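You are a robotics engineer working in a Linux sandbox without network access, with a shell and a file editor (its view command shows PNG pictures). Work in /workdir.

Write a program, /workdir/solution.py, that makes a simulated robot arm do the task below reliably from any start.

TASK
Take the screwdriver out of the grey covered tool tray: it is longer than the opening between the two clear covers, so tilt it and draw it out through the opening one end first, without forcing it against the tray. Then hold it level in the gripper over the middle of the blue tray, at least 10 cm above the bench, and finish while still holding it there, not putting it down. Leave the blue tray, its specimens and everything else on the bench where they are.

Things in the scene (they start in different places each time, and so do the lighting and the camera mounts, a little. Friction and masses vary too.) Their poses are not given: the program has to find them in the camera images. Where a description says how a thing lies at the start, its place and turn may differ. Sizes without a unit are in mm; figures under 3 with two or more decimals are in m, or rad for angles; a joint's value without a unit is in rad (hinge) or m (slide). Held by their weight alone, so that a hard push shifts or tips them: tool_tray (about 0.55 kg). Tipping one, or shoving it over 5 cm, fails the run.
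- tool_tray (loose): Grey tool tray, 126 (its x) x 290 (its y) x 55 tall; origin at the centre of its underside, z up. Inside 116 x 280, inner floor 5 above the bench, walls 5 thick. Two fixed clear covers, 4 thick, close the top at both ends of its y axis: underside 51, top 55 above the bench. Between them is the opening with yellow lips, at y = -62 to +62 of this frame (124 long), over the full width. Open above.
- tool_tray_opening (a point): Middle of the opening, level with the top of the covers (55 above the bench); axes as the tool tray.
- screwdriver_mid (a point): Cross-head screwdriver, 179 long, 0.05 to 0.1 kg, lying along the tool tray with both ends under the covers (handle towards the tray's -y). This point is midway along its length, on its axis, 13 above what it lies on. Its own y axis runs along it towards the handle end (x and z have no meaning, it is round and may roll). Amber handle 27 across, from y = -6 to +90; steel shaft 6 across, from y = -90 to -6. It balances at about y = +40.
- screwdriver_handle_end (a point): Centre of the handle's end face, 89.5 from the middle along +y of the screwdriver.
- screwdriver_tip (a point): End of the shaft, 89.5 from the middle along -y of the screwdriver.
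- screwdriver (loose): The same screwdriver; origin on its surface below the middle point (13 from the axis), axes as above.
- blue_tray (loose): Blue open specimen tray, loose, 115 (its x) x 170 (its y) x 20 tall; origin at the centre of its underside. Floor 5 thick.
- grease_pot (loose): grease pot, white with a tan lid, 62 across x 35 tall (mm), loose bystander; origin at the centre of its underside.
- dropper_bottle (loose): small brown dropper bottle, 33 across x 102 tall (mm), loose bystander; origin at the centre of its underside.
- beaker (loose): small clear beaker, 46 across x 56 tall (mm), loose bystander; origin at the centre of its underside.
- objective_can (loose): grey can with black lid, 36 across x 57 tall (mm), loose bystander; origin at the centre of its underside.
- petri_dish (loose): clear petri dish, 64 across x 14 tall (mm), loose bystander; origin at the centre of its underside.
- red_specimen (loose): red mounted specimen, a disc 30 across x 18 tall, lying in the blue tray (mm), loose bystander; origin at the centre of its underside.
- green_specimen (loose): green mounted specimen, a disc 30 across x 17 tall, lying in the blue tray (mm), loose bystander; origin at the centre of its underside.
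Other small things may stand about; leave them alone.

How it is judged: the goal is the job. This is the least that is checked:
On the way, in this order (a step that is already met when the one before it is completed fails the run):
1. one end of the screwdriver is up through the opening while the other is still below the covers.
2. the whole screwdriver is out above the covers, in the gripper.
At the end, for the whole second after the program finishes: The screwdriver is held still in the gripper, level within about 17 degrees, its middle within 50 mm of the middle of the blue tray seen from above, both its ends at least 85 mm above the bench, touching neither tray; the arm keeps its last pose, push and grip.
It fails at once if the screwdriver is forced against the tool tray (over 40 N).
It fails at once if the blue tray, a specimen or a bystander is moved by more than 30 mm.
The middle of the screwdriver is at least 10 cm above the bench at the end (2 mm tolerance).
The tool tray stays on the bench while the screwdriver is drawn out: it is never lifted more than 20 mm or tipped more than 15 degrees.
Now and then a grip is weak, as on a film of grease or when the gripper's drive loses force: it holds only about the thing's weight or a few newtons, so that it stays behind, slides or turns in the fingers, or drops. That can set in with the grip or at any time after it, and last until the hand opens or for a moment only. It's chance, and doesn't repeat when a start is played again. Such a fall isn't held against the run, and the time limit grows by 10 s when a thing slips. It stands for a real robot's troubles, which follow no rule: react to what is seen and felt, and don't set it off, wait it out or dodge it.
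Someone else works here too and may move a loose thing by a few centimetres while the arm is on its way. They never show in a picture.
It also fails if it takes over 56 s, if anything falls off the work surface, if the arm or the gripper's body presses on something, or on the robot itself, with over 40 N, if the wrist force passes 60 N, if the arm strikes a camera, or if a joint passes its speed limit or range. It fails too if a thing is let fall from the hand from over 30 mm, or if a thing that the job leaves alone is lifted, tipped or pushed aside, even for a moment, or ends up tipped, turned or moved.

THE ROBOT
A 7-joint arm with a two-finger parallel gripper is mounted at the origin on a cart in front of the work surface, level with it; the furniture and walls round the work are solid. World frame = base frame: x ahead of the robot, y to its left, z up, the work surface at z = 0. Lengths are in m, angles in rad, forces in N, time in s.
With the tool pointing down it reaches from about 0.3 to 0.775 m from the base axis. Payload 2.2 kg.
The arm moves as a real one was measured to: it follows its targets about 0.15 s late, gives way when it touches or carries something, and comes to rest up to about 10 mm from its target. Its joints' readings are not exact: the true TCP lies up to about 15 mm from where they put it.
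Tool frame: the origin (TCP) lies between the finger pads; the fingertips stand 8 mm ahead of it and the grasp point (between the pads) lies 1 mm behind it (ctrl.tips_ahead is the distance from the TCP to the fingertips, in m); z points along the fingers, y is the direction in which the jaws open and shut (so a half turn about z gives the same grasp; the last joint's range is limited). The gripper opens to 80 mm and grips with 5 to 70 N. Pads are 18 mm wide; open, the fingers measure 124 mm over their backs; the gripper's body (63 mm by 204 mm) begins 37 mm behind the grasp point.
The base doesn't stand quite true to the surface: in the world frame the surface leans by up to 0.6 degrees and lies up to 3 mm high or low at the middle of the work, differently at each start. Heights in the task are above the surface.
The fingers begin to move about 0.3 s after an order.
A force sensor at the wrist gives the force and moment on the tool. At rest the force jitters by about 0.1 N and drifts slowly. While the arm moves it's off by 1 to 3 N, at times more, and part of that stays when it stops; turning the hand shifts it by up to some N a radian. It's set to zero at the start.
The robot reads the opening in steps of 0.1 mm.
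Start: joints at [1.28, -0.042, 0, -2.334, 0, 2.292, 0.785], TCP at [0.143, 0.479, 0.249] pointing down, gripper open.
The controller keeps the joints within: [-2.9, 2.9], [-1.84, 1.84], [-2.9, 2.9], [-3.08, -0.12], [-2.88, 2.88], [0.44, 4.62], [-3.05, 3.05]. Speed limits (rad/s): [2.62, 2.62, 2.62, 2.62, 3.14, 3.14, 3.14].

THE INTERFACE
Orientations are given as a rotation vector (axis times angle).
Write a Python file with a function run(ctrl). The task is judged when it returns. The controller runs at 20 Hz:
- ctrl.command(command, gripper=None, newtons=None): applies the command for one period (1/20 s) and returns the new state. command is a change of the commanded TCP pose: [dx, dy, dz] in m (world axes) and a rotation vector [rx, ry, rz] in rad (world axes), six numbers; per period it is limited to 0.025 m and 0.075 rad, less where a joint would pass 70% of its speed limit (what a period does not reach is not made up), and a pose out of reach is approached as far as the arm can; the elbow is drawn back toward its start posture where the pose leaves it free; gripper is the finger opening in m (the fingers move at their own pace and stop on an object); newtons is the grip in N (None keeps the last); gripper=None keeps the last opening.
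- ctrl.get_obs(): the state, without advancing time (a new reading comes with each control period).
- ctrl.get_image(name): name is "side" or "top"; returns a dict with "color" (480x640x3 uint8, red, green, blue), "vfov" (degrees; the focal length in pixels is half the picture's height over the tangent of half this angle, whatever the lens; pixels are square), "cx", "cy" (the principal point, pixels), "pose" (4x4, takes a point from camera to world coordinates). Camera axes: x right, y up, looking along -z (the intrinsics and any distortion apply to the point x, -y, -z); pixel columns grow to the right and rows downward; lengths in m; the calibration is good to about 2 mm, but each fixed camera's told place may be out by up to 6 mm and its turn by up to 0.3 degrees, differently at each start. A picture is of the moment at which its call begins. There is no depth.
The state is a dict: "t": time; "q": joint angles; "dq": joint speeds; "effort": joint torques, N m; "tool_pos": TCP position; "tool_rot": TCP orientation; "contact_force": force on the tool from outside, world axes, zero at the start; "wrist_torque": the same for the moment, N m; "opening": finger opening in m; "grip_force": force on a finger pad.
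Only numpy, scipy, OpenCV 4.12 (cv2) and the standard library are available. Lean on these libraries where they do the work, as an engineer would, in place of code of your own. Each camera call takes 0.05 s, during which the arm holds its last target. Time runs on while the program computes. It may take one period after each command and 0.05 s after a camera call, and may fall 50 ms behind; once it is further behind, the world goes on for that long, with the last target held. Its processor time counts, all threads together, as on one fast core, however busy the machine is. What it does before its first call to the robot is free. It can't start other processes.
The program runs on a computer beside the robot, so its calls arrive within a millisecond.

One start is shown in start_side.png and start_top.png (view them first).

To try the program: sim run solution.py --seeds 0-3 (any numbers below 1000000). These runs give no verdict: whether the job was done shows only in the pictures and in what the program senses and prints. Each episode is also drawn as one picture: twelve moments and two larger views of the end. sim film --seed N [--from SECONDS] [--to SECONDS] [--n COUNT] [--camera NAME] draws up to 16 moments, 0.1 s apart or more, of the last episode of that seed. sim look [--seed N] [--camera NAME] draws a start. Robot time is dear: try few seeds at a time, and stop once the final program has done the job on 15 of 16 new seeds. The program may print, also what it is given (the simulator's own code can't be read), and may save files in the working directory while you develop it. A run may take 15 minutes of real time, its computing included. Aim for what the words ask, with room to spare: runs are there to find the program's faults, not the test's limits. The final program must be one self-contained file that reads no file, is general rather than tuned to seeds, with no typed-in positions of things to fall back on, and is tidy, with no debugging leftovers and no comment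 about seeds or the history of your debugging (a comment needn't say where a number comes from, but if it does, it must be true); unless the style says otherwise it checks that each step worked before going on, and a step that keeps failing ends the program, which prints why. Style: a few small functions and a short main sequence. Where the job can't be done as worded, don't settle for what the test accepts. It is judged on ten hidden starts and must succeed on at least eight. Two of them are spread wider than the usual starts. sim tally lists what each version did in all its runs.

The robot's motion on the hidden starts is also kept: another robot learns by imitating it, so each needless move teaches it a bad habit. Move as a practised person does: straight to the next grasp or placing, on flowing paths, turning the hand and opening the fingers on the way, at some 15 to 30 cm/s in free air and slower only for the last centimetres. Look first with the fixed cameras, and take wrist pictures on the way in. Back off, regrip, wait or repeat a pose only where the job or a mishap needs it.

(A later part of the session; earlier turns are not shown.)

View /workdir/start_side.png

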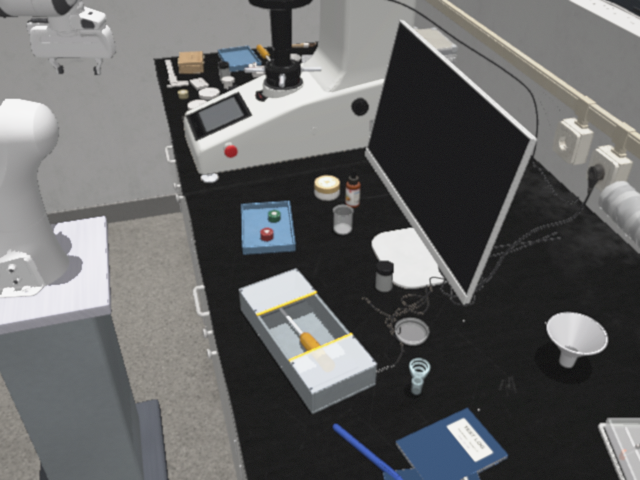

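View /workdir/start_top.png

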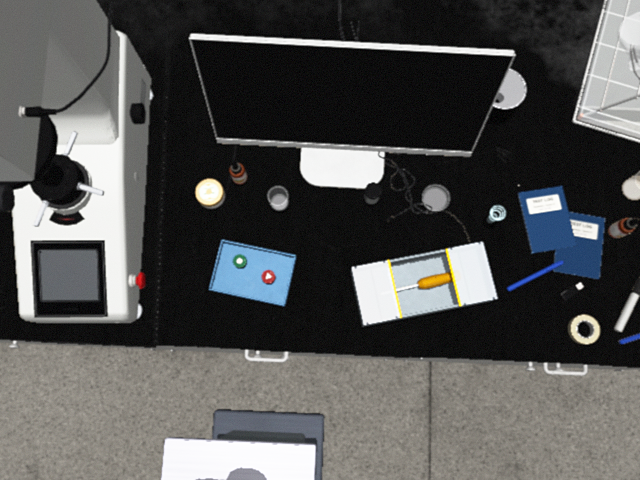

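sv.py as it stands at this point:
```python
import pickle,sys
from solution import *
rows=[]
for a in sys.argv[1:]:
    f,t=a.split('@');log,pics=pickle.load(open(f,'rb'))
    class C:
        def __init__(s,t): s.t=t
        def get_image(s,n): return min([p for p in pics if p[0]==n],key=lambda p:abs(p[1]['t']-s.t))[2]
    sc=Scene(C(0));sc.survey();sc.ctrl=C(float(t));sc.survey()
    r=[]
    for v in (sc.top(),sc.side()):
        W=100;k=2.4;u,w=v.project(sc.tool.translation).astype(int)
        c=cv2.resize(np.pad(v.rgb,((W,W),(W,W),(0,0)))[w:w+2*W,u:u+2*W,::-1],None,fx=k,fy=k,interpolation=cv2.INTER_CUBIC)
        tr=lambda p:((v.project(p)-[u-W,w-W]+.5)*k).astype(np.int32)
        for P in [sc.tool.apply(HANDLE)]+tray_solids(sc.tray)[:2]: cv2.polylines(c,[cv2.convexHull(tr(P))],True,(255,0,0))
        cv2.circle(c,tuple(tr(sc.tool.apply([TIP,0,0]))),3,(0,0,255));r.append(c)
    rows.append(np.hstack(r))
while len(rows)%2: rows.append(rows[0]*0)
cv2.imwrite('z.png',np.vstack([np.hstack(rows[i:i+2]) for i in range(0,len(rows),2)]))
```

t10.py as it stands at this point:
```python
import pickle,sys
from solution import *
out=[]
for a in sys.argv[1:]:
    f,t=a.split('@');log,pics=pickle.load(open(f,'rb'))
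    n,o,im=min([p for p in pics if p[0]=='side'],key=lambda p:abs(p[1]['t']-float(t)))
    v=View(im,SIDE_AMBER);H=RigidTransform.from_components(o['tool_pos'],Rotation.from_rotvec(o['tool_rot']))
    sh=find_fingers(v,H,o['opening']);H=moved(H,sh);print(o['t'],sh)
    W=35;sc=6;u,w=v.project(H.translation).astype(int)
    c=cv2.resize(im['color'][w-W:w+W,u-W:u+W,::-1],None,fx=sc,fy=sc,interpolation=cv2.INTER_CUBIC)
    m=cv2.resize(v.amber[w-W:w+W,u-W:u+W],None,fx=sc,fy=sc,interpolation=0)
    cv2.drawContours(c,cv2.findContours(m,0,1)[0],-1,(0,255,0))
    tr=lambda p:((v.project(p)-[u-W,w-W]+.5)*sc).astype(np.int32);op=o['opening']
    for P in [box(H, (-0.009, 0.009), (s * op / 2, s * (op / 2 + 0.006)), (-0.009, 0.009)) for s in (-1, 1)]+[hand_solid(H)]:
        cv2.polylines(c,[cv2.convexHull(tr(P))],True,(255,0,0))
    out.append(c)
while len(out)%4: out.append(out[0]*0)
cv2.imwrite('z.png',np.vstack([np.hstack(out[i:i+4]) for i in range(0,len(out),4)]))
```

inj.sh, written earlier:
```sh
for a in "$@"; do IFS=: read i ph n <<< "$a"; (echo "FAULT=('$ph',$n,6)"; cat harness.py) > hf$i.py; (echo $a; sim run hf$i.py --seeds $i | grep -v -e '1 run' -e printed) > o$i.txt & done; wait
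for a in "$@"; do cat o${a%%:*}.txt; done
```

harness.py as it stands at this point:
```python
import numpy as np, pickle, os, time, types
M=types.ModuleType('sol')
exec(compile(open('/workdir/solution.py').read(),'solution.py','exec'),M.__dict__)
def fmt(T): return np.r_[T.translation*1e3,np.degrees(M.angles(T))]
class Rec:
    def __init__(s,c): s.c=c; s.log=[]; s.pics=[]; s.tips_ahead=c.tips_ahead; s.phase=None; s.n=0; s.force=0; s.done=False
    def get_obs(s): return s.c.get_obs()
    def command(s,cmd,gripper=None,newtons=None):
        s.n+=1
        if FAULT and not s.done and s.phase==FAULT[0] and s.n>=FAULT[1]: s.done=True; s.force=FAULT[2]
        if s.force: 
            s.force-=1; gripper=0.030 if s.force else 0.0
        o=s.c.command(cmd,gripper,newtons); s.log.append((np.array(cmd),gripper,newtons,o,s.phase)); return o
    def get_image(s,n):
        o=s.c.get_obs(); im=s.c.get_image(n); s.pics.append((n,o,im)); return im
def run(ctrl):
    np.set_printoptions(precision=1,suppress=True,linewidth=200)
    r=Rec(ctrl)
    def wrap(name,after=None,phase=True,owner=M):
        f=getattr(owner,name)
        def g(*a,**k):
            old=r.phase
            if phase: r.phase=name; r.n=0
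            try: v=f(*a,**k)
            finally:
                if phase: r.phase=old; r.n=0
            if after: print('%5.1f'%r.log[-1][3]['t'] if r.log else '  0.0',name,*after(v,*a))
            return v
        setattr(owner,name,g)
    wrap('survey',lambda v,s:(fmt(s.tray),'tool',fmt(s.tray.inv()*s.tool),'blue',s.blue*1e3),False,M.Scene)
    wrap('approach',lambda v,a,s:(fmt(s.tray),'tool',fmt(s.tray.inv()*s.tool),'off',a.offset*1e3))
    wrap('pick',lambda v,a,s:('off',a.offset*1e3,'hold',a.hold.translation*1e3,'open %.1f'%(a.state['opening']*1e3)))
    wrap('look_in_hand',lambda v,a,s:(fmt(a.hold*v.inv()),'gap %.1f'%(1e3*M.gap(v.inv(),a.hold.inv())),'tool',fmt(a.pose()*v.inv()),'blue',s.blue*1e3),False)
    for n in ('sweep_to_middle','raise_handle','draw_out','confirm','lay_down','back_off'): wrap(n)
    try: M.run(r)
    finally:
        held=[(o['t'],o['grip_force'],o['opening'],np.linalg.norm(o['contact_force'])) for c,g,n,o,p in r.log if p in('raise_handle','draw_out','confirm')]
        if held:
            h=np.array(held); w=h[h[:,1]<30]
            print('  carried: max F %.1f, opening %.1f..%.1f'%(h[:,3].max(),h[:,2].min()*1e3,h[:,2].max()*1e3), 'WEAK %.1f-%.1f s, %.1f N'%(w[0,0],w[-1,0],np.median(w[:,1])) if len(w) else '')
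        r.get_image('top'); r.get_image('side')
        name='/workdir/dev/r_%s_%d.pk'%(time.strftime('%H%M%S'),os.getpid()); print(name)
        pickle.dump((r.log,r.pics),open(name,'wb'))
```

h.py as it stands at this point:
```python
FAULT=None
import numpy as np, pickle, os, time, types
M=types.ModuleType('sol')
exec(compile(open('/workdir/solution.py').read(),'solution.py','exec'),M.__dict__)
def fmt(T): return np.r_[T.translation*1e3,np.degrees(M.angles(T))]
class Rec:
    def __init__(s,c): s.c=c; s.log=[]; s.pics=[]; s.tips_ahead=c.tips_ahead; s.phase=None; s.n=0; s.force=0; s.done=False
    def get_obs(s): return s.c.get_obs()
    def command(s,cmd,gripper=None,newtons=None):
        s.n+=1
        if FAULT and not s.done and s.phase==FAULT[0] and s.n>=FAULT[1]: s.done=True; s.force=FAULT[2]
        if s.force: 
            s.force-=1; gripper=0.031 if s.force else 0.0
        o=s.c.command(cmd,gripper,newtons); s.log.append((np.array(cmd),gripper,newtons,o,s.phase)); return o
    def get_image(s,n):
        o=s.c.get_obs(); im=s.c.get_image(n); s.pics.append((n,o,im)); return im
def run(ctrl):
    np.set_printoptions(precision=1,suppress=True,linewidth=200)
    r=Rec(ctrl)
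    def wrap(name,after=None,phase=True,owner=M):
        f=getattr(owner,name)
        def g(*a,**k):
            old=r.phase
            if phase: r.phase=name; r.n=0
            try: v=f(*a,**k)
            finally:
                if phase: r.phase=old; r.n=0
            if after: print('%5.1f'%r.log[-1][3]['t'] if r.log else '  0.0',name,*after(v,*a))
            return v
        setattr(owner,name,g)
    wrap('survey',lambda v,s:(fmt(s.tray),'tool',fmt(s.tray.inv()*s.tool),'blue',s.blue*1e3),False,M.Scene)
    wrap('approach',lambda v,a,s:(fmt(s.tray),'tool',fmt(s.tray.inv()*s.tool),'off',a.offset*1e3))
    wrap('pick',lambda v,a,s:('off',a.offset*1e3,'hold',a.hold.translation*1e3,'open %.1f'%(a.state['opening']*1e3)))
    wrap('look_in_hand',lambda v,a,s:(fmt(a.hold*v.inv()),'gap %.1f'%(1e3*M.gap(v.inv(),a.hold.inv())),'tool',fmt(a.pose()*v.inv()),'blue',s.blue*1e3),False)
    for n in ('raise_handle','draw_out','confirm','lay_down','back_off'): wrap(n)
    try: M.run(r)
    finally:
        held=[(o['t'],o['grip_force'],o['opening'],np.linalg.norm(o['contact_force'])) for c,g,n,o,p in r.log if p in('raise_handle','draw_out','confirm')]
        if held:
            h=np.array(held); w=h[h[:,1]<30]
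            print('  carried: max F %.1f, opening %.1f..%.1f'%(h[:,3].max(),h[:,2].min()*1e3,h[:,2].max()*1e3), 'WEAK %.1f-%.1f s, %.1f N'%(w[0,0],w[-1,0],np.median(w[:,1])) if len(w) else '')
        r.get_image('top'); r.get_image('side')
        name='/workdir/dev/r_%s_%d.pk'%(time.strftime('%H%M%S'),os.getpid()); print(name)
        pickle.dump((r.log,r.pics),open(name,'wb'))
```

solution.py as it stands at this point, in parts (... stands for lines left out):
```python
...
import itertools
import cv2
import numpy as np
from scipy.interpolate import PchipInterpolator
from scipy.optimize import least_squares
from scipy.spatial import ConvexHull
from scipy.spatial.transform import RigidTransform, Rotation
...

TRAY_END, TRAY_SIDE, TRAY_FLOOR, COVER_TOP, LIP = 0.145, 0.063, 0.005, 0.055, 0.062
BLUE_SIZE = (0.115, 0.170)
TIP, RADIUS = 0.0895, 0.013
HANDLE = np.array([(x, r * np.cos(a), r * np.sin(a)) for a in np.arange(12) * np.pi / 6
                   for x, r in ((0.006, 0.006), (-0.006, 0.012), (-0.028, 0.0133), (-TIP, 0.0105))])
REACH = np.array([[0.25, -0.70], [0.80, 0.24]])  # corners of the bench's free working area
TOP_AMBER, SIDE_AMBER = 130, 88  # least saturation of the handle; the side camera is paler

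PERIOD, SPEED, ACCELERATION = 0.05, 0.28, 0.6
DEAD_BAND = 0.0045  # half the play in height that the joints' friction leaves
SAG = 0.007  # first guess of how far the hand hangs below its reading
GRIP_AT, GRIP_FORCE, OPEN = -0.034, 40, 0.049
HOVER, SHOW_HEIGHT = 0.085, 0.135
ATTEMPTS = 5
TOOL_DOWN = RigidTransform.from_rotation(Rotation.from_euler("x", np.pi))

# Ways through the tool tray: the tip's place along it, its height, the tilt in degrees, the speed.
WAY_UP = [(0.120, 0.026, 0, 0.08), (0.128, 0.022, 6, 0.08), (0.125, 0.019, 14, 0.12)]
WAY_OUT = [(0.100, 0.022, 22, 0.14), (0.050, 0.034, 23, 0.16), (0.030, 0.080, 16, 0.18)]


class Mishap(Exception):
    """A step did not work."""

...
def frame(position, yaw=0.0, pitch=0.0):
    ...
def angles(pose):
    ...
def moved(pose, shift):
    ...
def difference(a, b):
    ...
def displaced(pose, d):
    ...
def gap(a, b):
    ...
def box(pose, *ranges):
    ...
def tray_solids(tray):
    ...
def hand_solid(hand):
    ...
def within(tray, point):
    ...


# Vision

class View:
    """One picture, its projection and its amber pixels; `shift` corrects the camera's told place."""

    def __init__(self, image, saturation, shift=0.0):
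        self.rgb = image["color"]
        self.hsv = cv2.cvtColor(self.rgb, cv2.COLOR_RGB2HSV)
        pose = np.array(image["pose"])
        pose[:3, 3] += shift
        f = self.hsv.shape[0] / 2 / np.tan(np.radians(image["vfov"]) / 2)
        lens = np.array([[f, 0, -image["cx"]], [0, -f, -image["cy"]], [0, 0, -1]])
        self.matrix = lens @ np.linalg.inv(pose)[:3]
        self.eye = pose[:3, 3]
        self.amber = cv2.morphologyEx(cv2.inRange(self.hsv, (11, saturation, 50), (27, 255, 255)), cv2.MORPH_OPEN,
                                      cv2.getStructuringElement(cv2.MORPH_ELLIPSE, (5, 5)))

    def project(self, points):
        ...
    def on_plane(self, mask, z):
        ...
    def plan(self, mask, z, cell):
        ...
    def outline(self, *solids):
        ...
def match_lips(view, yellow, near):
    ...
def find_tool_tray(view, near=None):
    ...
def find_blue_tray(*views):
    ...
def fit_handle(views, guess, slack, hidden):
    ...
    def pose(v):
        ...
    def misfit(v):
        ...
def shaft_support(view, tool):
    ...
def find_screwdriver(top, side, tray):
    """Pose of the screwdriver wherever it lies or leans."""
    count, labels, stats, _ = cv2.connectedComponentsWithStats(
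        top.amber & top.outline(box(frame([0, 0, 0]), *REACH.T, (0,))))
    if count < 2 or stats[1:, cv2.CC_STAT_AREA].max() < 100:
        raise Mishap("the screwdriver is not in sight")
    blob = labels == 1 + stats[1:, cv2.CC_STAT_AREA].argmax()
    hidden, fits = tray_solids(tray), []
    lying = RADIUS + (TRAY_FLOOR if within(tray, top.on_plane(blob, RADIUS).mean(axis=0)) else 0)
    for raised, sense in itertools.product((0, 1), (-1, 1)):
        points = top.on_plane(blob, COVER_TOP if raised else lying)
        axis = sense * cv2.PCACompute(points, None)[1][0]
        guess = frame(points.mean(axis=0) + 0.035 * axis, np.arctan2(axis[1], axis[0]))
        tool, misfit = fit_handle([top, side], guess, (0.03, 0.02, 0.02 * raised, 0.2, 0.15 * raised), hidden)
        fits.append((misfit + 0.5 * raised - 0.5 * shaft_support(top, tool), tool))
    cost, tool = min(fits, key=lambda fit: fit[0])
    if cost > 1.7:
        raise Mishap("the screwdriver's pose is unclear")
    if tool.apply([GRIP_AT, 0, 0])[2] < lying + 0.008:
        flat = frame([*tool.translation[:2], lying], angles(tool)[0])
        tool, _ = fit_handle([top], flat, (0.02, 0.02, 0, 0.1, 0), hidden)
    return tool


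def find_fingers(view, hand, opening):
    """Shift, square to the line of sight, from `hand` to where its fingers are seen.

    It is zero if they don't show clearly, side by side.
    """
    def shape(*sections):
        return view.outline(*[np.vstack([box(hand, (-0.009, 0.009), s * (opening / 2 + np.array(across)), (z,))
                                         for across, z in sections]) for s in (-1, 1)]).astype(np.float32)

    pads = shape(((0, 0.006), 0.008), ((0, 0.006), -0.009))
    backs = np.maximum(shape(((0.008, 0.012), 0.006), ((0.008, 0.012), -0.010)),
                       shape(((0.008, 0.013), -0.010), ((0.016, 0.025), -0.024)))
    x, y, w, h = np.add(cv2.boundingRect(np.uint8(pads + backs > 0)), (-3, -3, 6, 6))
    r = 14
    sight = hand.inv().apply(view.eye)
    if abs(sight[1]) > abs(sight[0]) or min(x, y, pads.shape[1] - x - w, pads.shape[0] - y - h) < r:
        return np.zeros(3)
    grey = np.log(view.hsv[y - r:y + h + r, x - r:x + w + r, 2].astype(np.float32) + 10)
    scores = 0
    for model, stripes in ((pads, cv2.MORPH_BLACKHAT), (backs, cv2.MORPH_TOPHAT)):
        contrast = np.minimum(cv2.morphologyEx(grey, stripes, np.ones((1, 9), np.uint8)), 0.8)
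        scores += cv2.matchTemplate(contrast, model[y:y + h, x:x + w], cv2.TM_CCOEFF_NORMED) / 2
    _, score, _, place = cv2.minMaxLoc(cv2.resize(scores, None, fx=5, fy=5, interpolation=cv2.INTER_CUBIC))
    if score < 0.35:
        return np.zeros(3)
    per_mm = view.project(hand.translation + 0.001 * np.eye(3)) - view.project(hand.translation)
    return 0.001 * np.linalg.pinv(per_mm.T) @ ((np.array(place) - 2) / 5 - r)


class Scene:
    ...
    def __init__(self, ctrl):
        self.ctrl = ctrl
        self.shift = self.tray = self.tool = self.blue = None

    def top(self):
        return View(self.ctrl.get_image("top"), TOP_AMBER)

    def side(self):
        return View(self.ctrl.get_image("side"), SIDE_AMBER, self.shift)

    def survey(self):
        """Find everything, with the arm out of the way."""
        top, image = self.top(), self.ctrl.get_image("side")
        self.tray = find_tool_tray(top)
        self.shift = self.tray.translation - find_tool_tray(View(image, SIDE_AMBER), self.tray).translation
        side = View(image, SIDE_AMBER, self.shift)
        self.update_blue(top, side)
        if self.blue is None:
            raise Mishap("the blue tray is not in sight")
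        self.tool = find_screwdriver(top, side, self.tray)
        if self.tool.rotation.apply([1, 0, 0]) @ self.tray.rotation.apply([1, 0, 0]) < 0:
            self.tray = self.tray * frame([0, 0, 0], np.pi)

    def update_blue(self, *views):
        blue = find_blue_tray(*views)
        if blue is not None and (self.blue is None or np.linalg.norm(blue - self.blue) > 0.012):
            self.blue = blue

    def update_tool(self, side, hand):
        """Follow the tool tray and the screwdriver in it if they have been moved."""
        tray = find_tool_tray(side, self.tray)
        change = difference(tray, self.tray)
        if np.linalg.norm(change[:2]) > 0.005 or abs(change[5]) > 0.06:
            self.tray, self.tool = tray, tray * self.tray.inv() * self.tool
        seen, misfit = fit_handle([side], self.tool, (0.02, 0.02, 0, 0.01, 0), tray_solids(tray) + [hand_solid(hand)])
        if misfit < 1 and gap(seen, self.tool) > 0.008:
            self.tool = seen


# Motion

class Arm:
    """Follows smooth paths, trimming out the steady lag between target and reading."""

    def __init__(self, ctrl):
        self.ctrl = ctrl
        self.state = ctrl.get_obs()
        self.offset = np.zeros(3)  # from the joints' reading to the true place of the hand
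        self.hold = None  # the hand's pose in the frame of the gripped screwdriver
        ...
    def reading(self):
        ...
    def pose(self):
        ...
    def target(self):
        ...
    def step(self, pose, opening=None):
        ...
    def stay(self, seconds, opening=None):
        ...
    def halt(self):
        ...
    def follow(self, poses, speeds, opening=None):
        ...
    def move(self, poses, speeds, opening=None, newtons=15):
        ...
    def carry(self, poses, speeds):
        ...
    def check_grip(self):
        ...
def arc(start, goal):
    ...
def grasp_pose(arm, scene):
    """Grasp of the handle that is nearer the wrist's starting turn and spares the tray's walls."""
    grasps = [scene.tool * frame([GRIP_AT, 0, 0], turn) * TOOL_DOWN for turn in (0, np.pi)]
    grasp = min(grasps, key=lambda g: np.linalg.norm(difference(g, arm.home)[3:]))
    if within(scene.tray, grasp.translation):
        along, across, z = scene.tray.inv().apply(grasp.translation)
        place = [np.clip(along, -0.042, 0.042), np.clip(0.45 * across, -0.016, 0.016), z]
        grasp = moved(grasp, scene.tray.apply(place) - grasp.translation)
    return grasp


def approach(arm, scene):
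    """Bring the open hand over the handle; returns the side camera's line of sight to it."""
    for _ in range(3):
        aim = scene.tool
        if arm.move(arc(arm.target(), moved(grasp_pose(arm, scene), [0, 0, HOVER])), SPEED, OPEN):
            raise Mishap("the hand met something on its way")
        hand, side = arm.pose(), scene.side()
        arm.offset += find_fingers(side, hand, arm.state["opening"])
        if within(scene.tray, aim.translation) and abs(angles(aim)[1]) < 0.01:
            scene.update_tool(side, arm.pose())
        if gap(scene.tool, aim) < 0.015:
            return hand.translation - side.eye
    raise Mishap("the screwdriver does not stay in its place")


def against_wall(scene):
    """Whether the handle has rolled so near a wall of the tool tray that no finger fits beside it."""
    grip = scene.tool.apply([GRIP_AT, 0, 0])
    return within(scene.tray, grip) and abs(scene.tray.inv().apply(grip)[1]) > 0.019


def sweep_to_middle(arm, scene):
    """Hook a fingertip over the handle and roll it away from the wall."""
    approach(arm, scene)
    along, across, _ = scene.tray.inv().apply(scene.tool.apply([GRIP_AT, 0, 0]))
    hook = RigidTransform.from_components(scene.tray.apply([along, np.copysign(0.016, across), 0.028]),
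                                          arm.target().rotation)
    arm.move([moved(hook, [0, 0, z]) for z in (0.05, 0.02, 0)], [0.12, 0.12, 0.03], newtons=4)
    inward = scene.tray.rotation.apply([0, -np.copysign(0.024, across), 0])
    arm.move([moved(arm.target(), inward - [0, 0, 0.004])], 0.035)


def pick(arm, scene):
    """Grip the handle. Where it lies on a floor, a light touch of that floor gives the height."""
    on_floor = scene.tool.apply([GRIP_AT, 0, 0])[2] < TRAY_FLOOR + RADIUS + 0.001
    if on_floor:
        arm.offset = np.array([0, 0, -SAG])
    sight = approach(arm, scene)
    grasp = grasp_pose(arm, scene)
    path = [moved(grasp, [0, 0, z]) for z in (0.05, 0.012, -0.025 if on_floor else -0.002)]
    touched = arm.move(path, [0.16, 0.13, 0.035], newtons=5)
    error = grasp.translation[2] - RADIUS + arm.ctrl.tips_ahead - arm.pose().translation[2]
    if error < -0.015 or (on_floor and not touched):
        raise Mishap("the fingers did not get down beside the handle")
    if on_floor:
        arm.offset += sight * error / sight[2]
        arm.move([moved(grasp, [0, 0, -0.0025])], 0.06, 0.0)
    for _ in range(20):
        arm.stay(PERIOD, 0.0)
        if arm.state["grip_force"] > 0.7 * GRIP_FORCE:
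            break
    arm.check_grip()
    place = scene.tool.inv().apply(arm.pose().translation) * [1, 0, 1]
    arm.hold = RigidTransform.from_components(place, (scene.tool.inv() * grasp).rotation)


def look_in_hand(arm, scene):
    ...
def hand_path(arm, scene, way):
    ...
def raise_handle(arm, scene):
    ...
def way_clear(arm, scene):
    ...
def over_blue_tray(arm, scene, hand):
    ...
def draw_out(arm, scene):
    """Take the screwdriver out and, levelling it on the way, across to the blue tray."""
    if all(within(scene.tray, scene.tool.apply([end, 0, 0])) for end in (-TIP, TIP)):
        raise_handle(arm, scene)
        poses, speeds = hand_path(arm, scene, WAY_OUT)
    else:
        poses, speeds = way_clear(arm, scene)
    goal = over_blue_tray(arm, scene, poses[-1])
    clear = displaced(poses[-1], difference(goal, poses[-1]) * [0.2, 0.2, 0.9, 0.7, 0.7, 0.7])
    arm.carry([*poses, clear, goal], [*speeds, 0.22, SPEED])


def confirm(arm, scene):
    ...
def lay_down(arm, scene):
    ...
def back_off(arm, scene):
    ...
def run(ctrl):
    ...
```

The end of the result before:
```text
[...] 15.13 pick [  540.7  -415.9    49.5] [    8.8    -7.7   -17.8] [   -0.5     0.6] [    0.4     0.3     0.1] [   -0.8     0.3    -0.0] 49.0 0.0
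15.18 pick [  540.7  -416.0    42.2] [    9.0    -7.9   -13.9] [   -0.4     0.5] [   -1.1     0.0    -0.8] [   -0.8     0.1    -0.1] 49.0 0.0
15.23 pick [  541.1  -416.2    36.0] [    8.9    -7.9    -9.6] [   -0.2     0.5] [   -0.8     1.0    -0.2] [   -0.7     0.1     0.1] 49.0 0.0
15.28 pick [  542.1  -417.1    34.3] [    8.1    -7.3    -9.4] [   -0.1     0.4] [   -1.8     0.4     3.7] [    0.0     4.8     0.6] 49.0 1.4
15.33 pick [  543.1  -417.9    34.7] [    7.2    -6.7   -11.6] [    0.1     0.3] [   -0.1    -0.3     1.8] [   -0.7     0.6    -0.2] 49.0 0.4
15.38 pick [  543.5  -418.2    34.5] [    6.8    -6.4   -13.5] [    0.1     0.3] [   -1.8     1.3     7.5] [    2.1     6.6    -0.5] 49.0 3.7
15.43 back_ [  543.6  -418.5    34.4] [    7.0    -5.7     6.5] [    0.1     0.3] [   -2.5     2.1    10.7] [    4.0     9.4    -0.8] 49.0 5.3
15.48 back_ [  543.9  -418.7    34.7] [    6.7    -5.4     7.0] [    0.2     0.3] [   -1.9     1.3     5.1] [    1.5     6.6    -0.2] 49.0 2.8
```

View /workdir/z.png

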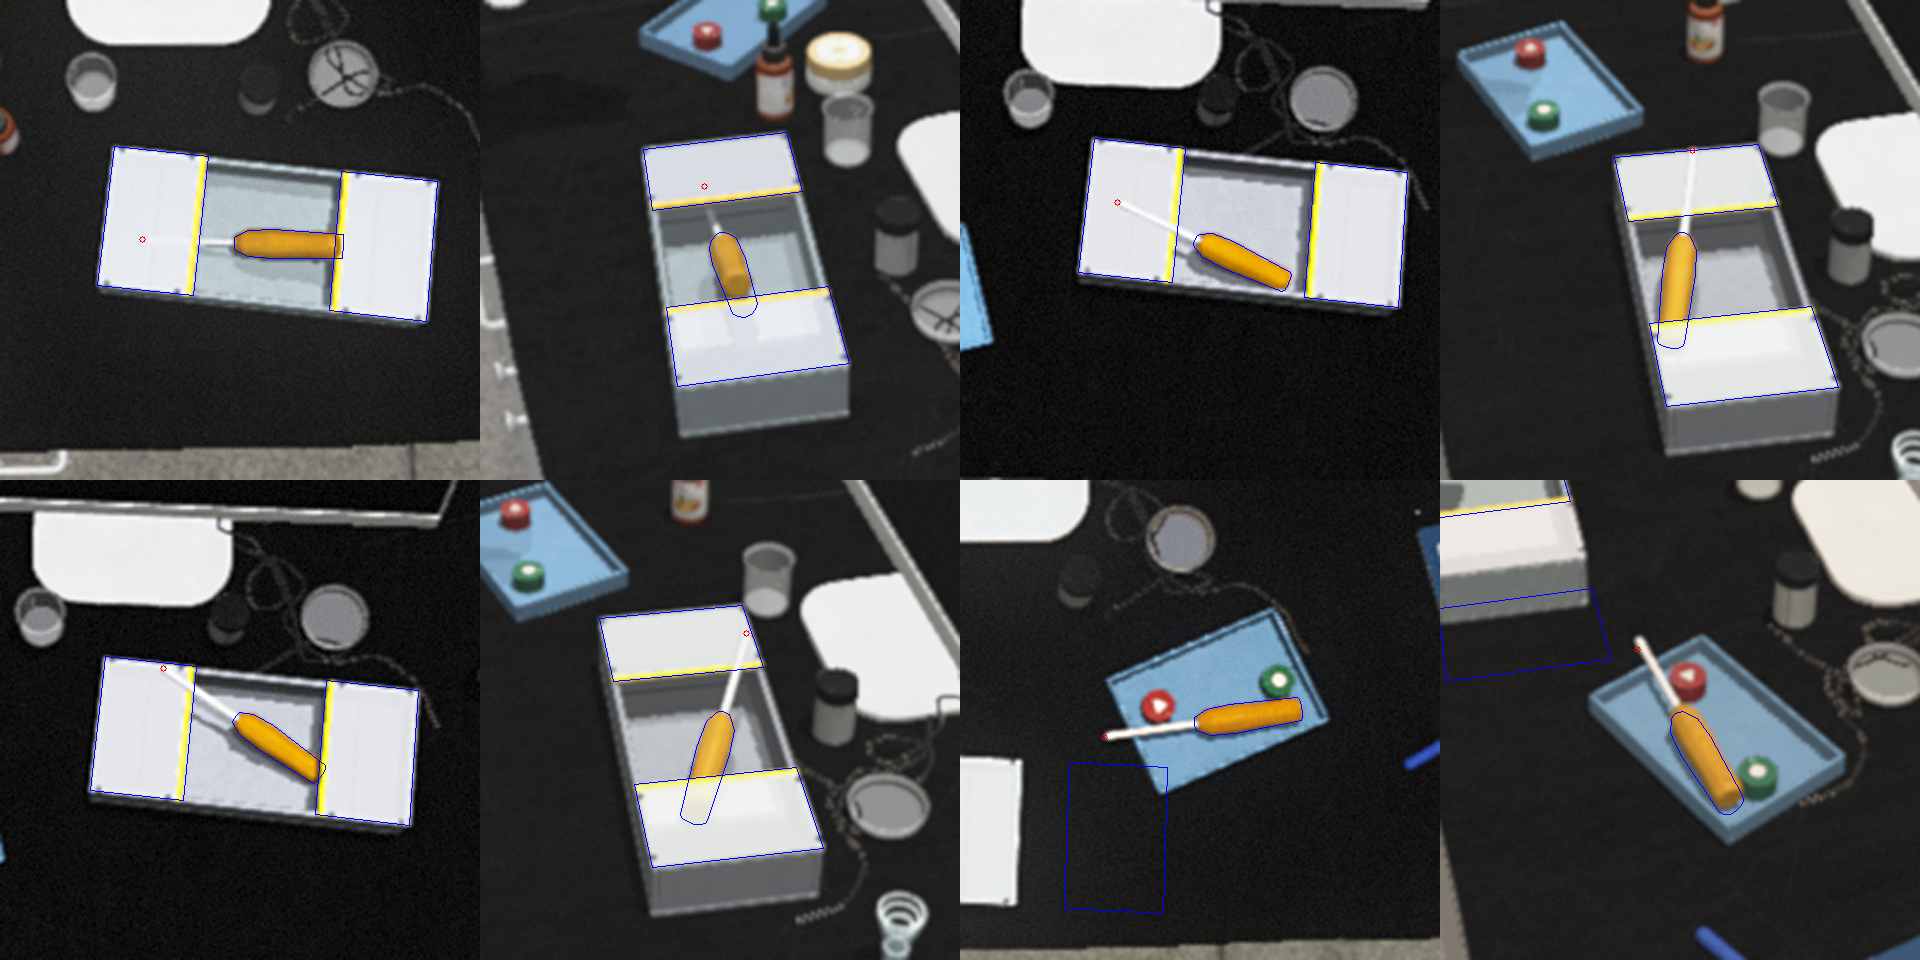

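```bash
cd /workdir; python3 - <<'E'
s=open('solution.py').read()
def rep(a,b,n=1):
    global s
    assert s.count(a)==n,(a,s.count(a)); s=s.replace(a,b)
rep('''    for raised, sense in itertools.product((0, 1), (-1, 1)):
        points = top.on_plane(blob, COVER_TOP if raised else lying)
        axis = sense * cv2.PCACompute(points, None)[1][0]
        guess = frame(points.mean(axis=0) + 0.035 * axis, np.arctan2(axis[1], axis[0]))
        tool, misfit = fit_handle([top, side], guess, (0.03, 0.02, 0.02 * raised, 0.2, 0.15 * raised), hidden)
        fits.append((misfit + 0.5 * raised - 0.5 * shaft_support(top, tool), tool))
    cost, tool = min(fits, key=lambda fit: fit[0])
''','''    for z, pitch in ((lying, 0), (0.05, 0.3), (0.035, -0.3), (0.06, 0)):
        points, raised = top.on_plane(blob, z), z != lying
        x, y, _ = cv2.PCACompute(points, None)[1][0]
        for yaw in np.arctan2([y, -y], [x, -x]):
            guess = frame(points.mean(axis=0), yaw, pitch) * frame([0.038, 0, 0])
            tool, misfit = fit_handle([top, side], guess, (0.03, 0.02, 0.02 * raised, 0.2, 0.15 * raised), hidden)
            fits.append((misfit + 0.4 * raised - 0.5 * shaft_support(top, tool), tool))
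        cost, tool = min(fits, key=lambda fit: fit[0])
        if cost < 0.15:
            break
''')
rep('''def find_fingers(''','''def free_grip(top, tool):
    """Place along the handle where the fingers would come down on the plainest ground."""
    edges = cv2.morphologyEx(top.rgb, cv2.MORPH_GRADIENT, np.ones((3, 3), np.uint8)).max(axis=2)

    def clutter(x):
        ground = top.outline(*[box(tool, (x - 0.012, x + 0.012), (s * 0.022, s * 0.037), (0,)) for s in (-1, 1)])
        return cv2.mean(edges, ground)[0] + 150 * abs(x - GRIP_AT)

    return min(np.arange(-0.064, -0.012, 0.005), key=clutter)


def find_fingers(''')
a=s.index("    def survey(self):"); b=s.index("    def update_blue")
s=s[:a]+'''    def survey(self):
        """Find everything, with the arm out of the way."""
        top, image = self.top(), self.ctrl.get_image("side")
        if self.shift is None:
            self.tray = find_tool_tray(top)
            self.shift = self.tray.translation - find_tool_tray(View(image, SIDE_AMBER), self.tray).translation
        side = View(image, SIDE_AMBER, self.shift)
        self.update_tray(side)
        self.update_blue(top, side)
        if self.blue is None:
            raise Mishap("the blue tray is not in sight")
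        self.tool = find_screwdriver(top, side, self.tray)
        if abs(angles(self.tray.inv() * self.tool)[0]) > np.pi / 2:
            self.tray = self.tray * frame([0, 0, 0], np.pi)
        self.grip_at = GRIP_AT if self.in_tray() else free_grip(top, self.tool)

    def grip(self):
        """The screwdriver's frame at the place where it is to be gripped."""
        return self.tool * frame([self.grip_at, 0, 0])

    def in_tray(self):
        return within(self.tray, self.tool.apply([GRIP_AT, 0, 0]))

    def lies_flat(self):
        """Whether the screwdriver lies on the bench or on the tool tray's floor."""
        return self.grip().translation[2] < TRAY_FLOOR + RADIUS + 0.001

    def update_tray(self, side):
        tray = find_tool_tray(side, self.tray)
        change = difference(tray, self.tray)
        if np.linalg.norm(change[:2]) > 0.004 or abs(change[5]) > 0.06:
            self.tray = tray

'''+s[b:]
a=s.index("        tray = find_tool_tray(side, self.tray)\n        change = difference(tray, self.tray)\n        if np.linalg.norm(change[:2]) > 0.005"); b=s.index("        if misfit < 1 and")
s=s[:a]+'''        in_tray = self.tray.inv() * self.tool
        self.update_tray(side)
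        self.tool = self.tray * in_tray
        hidden = tray_solids(self.tray) + [hand_solid(hand)]
        seen, misfit = fit_handle([side], self.tool, (0.02, 0.02, 0, 0.01, 0), hidden)
'''+s[b:]
rep("self.shift = self.tray = self.tool = self.blue = None","self.shift = self.tray = self.blue = self.tool = self.grip_at = None")
rep("[scene.tool * frame([GRIP_AT, 0, 0], turn) * TOOL_DOWN","[scene.grip() * frame([0, 0, 0], turn) * TOOL_DOWN")
rep("    if within(scene.tray, grasp.translation):\n","    if scene.in_tray():\n")
rep("[0, 0, HOVER])), SPEED, OPEN):","[0, 0, HOVER])), SPEED, opening):")
rep('''to it."""
    for _ in range(3):''','''to it."""
    opening = OPEN if scene.in_tray() else OPEN_OUTSIDE
    for _ in range(3):''')
rep("GRIP_AT, GRIP_FORCE, OPEN = -0.034, 40, 0.049","GRIP_AT, GRIP_FORCE = -0.034, 40\nOPEN, OPEN_OUTSIDE = 0.049, 0.043")
rep("if within(scene.tray, aim.translation) and abs(angles(aim)[1]) < 0.01:","if scene.in_tray() and scene.lies_flat():")
rep('''    grip = scene.tool.apply([GRIP_AT, 0, 0])
    return within(scene.tray, grip) and abs(scene.tray.inv().apply(grip)[1]) > 0.019
''','''    return scene.in_tray() and abs((scene.tray.inv() * scene.grip()).translation[1]) > 0.019
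''')
rep("scene.tray.inv().apply(scene.tool.apply([GRIP_AT, 0, 0]))","(scene.tray.inv() * scene.grip()).translation")
rep("on_floor = scene.tool.apply([GRIP_AT, 0, 0])[2] < TRAY_FLOOR + RADIUS + 0.001","on_floor = scene.lies_flat()")
rep("if all(within(scene.tray, scene.tool.apply([end, 0, 0])) for end in (-TIP, TIP)):","if scene.in_tray() and scene.lies_flat():")
open('solution.py','w').write(s)
E
cat >> sv.py <<'E'
E
sed -i 's/    r=\[\]/    r=[];print(np.round(np.r_[(sc.tray.inv()*sc.tool).translation*1e3,np.degrees(angles(sc.tray.inv()*sc.tool))],1),sc.grip_at)/' sv.py
python3 sv.py dev/r_080034_2105.pk@12 dev/r_080031_2113.pk@12 dev/r_080031_2113.pk@20.1 dev/r_080048_2104.pk@11.9 dev/r_075748_1919.pk@11.3 dev/r_075813_1925.pk@11.2; cp z.png z1.png; python3 t10.py dev/r_080048_2104.pk@6.7 dev/r_075751_1914.pk@19.4 dev/r_075634_1783.pk@9.2 dev/r_080034_2105.pk@29.8
```

View /workdir/z1.png

View /workdir/z.png

```text
[21.2  8.5 42.4  2.1 14.8] -0.034
[ 33.8  21.9  48.7 -14.5 -22.2] -0.034
[ 11.8 -19.2  43.5 -24.1 -18.4] -0.034
[-308.  -112.    13.    11.7   -0. ] -0.014000000000000026
[-55.7   6.1  69.7  -1.3   3.8] -0.034000000000000016
[ 45.3 -26.6  18.    4.8  -0. ] -0.034
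6.6667 [-0.00890887 -0.0029715  -0.00594503]
19.3917 [-0.01182024  0.00158469 -0.00201924]
9.2333 [0.00183833 0.00135647 0.0020437 ]
29.7917 [-7.82219806e-03  9.87056784e-05 -3.34031418e-03]
```

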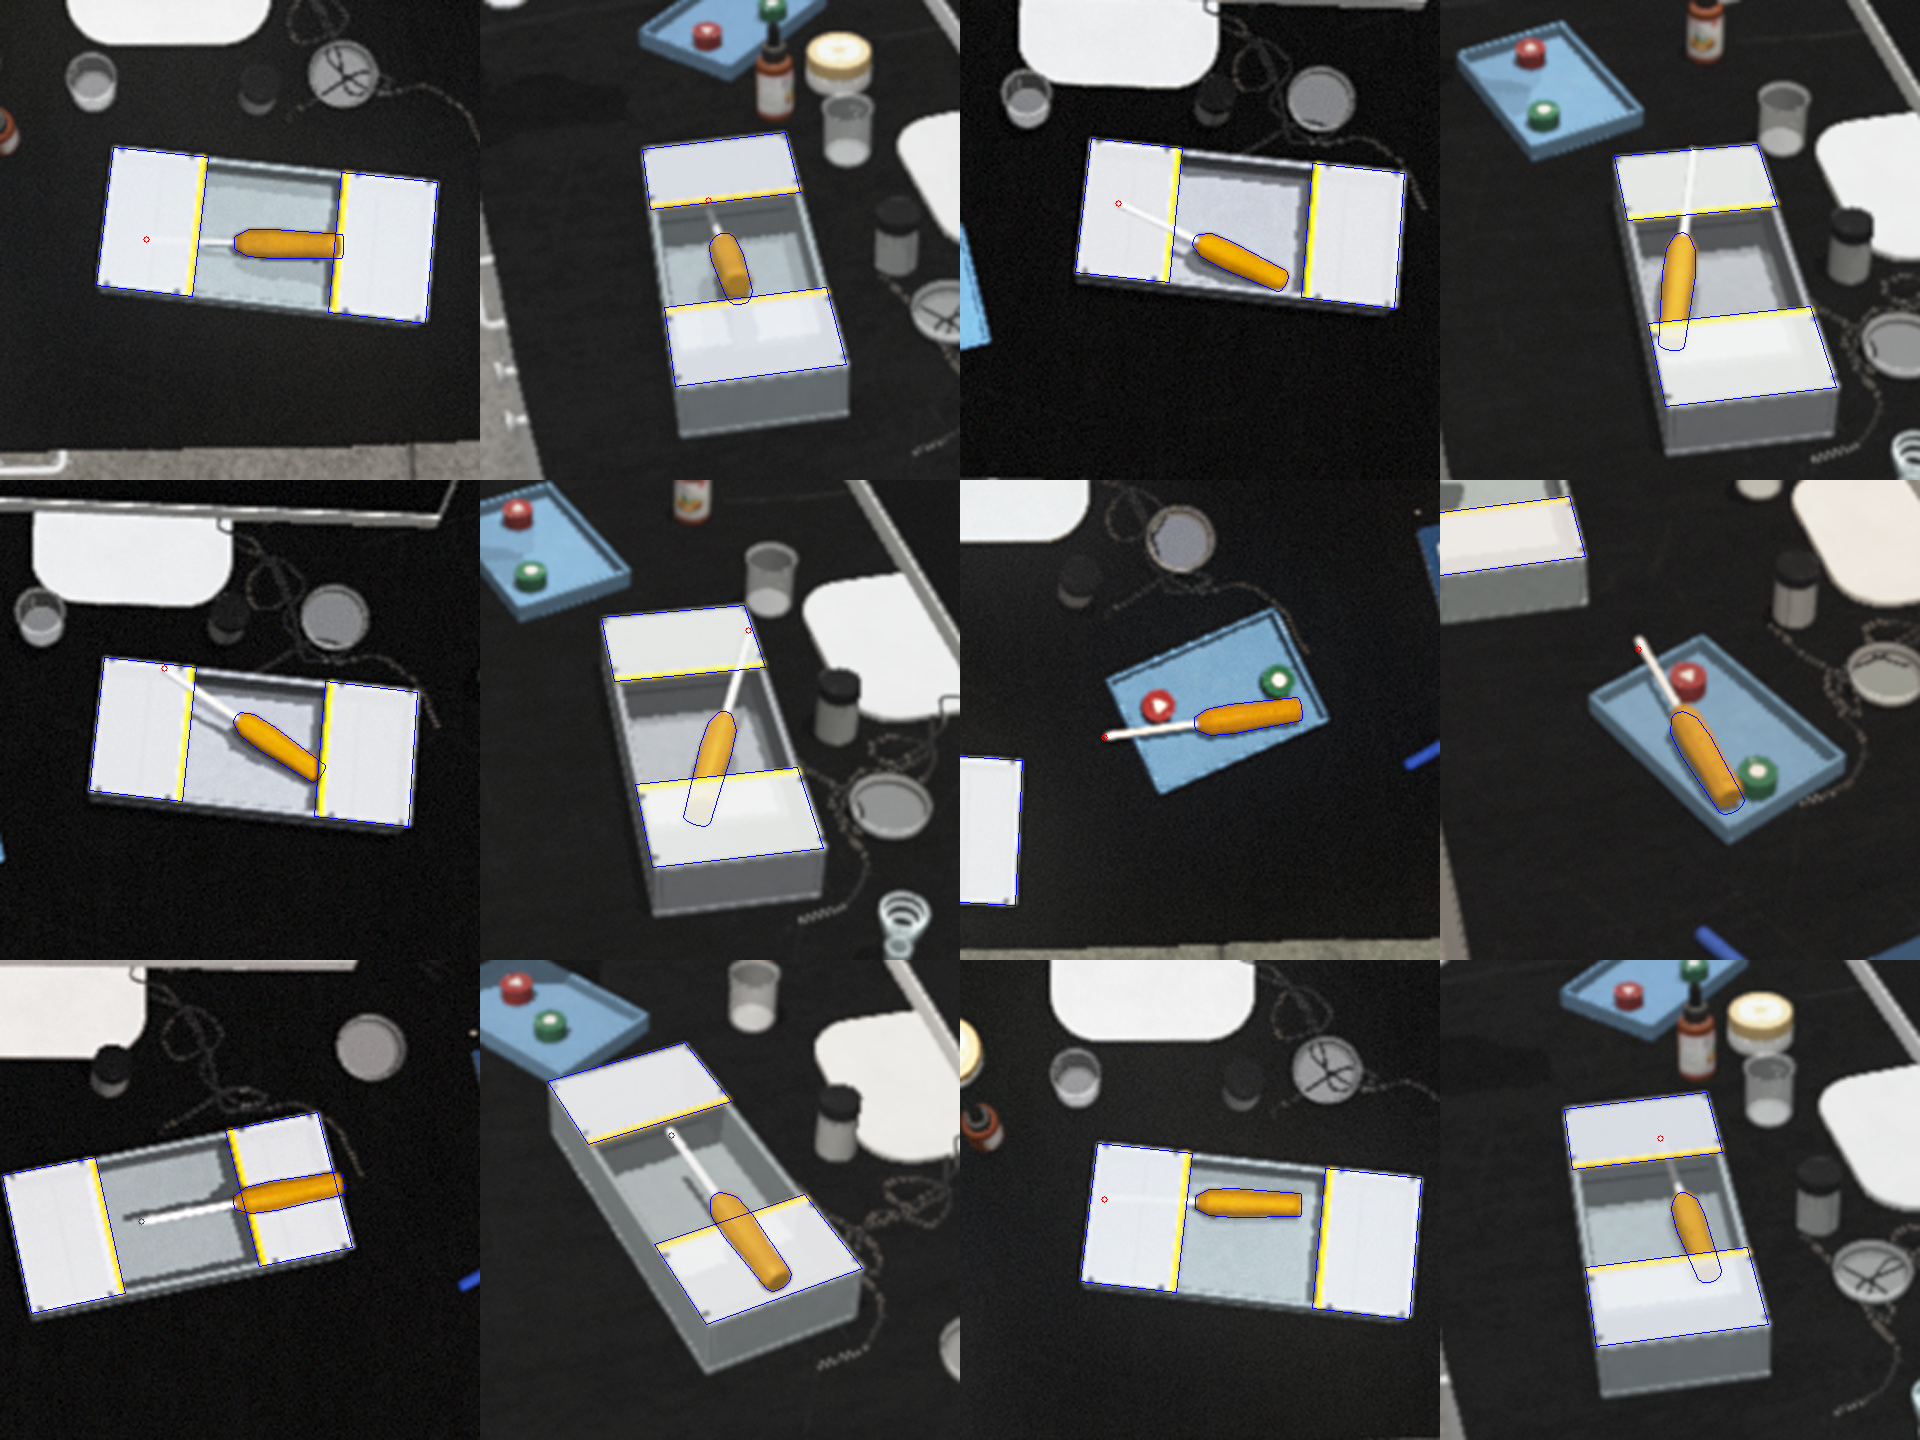

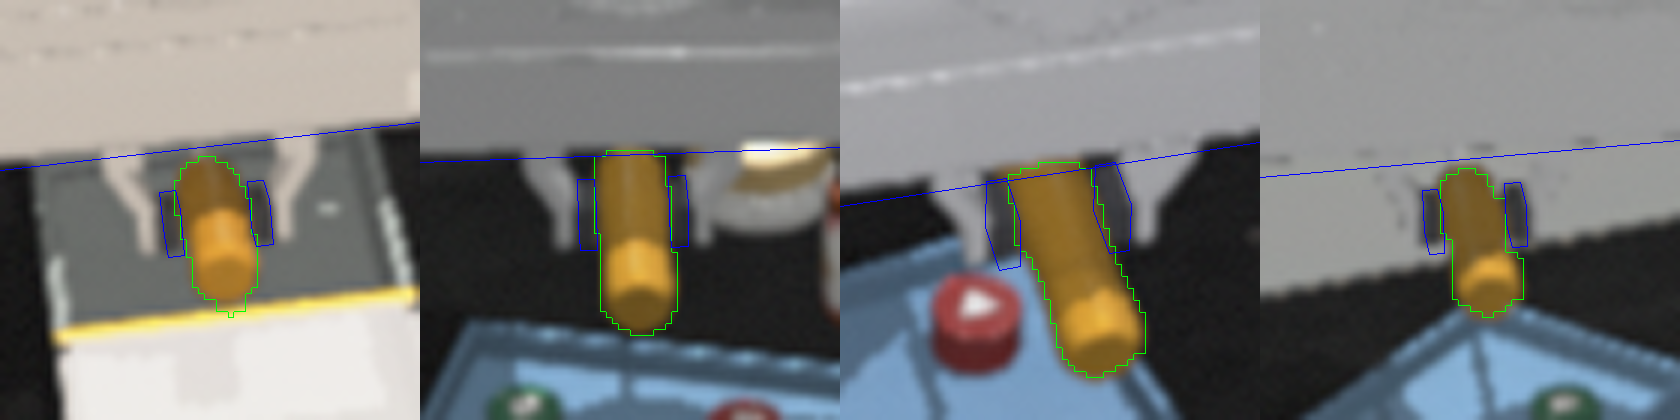

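```bash
cd /workdir; python3 - <<'E'
s=open('solution.py').read()
def rep(a,b,n=1):
    global s
    assert s.count(a)==n,(a,s.count(a)); s=s.replace(a,b)
rep("TOP_AMBER, SIDE_AMBER = 130, 88  # least saturation of the handle; the side camera is paler","TOP_AMBER = (11, 130, 50), (27, 255, 255)  # the handle's HSV range in each camera\nSIDE_AMBER = (11, 88, 50), (23, 255, 255)")
rep("image, saturation, shift","image, amber, shift")
rep("cv2.inRange(self.hsv, (11, saturation, 50), (27, 255, 255))","cv2.inRange(self.hsv, *amber)")
rep("(0.125, 0.019, 14, 0.12)","(0.125, 0.019, 15, 0.12)")
open('solution.py','w').write(s)
h=open('harness.py').read()
h=h.replace("im=s.c.get_image(n); s.pics","im=s.c.get_image(n)\n        if FAULT and FAULT[0]=='move' and len(s.pics)<2:\n            a=np.radians(FAULT[1]); im=dict(im); im['pose']=np.array(im['pose']); im['pose'][:2,3]+=0.045*np.array([np.cos(a),np.sin(a)])\n        s.pics")
open('harness.py','w').write(h)
E
(echo "FAULT=None"; cat harness.py) > h.py; bash inj.sh 17:draw_out:38 18:move:80 19:move:250 20:move:170
```

```text
17:draw_out:38
seed 17: ran (19.54 s, 0.34 s of it while the program computed)
  peaks (forces smoothed over 0.04 s; joint_speed as a share of its limit): {'wrist_N': 10.29, 'joint_speed': 0.52}
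      0.0 survey [443.4 -64.    0.   85.7  -0. ] tool [-5.1  6.6 18.  -1.7 -0. ] blue [ 554.6 -394.8]
      3.3 approach [443.4 -64.    0.   85.7  -0. ] tool [-5.1  6.6 18.  -1.7 -0. ] off [-9.5  2.4 -5.4]
      5.3 pick off [-9.2  4.6 -6.9] hold [-32.6   0.   -2.2] open 26.2
      6.7 look_in_hand [-0.5 -0.2 -0.2 -0.6  0.1] gap 1.0 tool [446.  -23.1  41.7  85.3  13.8] blue [ 554.6 -394.8]
    Attempt 1 failed at 9.3 s: the handle is not between the pads.
     12.0 survey [443.4 -64.    0.   85.7  -0. ] tool [-311.3 -139.    13.    10.7   -0. ] blue [ 554.6 -394.8]
     14.6 approach [443.4 -64.    0.   85.7  -0. ] tool [-311.3 -139.    13.    10.7   -0. ] off [ 0.  0. -7.]
     16.5 pick off [  1.9   5.4 -12.4] hold [-32.8   0.    2.4] open 26.2
     18.0 look_in_hand [-1.  -2.7  0.  -0.2 -1.9] gap 4.0 tool [ 551.8 -392.   136.1   95.5   -2.1] blue [ 554.6 -394.8]
    Done: the screwdriver is held level over the blue tray.
      carried: max F 3.7, opening 23.8..30.0 WEAK 9.0-9.3 s, 0.0 N
    /workdir/dev/r_080234_2301.pk
seed 17 drawn, picture: /workdir/pics/film_39_17.png
18:move:80
seed 18: ran (15.76 s, 0.16 s of it while the program computed)
  peaks (forces smoothed over 0.04 s; joint_speed as a share of its limit): {'wrist_N': 8.63, 'joint_speed': 0.46}
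      0.0 survey [ 565.2 -261.4    0.    76.5   -0. ] tool [-4.9  5.  18.   3.1 -0. ] blue [622.1  60.7]
      6.6 approach [ 557.6 -306.     0.    77.3   -0. ] tool [-4.9  5.  18.   3.1 -0. ] off [-2.5  4.6 -2.8]
      8.5 pick off [-0.3 11.7 -9.5] hold [-36.9   0.    0.6] open 26.2
      9.9 look_in_hand [ 1.4  0.1  0.7 -0.5 -0.4] gap 1.8 tool [ 564.6 -264.2   42.6   76.7   13.7] blue [622.1  60.7]
     13.3 look_in_hand [ 1.3  0.1  0.7 -0.3 -2.1] gap 3.1 tool [620.9  58.1 136.7  76.4  -2.6] blue [615.   23.6]
     14.3 look_in_hand [ 0.8  0.2  0.5 -0.5  0.9] gap 2.4 tool [619.8  23.7 132.6  75.8   1.1] blue [615.   23.6]
    Done: the screwdriver is held level over the blue tray.
      carried: max F 3.7, opening 26.2..26.2 
    /workdir/dev/r_080230_2305.pk
seed 18 drawn, picture: /workdir/pics/film_40_18.png
19:move:250
seed 19: ran (15.77 s, 0.17 s of it while the program computed)
  peaks (forces smoothed over 0.04 s; joint_speed as a share of its limit): {'wrist_N': 7.73, 'joint_speed': 0.5}
      0.0 survey [ 525.6 -393.     0.    76.    -0. ] tool [ 5.7 -4.7 18.  -0.1 -0. ] blue [484.  -89.5]
      7.1 approach [ 540.9 -351.7    0.    75.8   -0. ] tool [ 5.7 -4.7 18.  -0.1 -0. ] off [-0.9  8.   0.6]
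      9.0 pick off [ 1.5 15.7 -6.9] hold [-36.7   0.    0.8] open 26.2
     10.3 look_in_hand [ 1.2  0.1  0.7 -0.5  1.5] gap 3.6 tool [ 549.5 -310.2   41.8   75.5   15.7] blue [484.  -89.5]
     13.3 look_in_hand [ 0.5 -0.1  0.2 -0.2  0.1] gap 0.7 tool [479.6 -89.2 138.5  74.9  -0.4] blue [499.9 -45.7]
     14.3 look_in_hand [ 0.6 -0.3  0.4 -0.5  2.9] gap 5.0 tool [501.2 -45.1 134.7  74.9   2.9] blue [499.9 -45.7]
    Done: the screwdriver is held level over the blue tray.
      carried: max F 4.0, opening 26.2..26.2 
    /workdir/dev/r_080228_2304.pk
seed 19 drawn, picture: /workdir/pics/film_41_19.png
20:move:170
seed 20: ran (15.36 s, 0.16 s of it while the program computed)
  peaks (forces smoothed over 0.04 s; joint_speed as a share of its limit): {'wrist_N': 8.18, 'joint_speed': 0.42}
      0.0 survey [ 406.3 -357.3    0.    90.9   -0. ] tool [-0.4  1.6 18.  -0.9 -0. ] blue [540.2 -78.4]
      6.4 approach [ 450.7 -365.1    0.    91.3   -0. ] tool [-0.4  1.6 18.  -0.9 -0. ] off [-1.5 -0.4 -7.6]
      8.5 pick off [-1.3  0.7 -8.7] hold [-37.8   0.   -0.1] open 26.2
      9.8 look_in_hand [ 0.9  0.1  0.4 -0.8  2.7] gap 5.0 tool [ 448.7 -324.    40.9   90.5   16.9] blue [540.2 -78.4]
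     12.9 look_in_hand [ 0.1 -0.1  0.1 -1.4  3.2] gap 5.6 tool [537.3 -80.1 137.7  89.1   2.7] blue [584.1 -87.4]
     13.9 look_in_hand [-0.4 -0.4 -0.1  0.4 -1.2] gap 2.4 tool [589.3 -90.  127.1  89.9  -0.2] blue [584.1 -87.4]
    Done: the screwdriver is held level over the blue tray.
      carried: max F 3.7, opening 26.2..26.8 WEAK 9.9-10.0 s, 5.9 N
    /workdir/dev/r_080225_2308.pk
seed 20 drawn, picture: /workdir/pics/film_42_20.png
```

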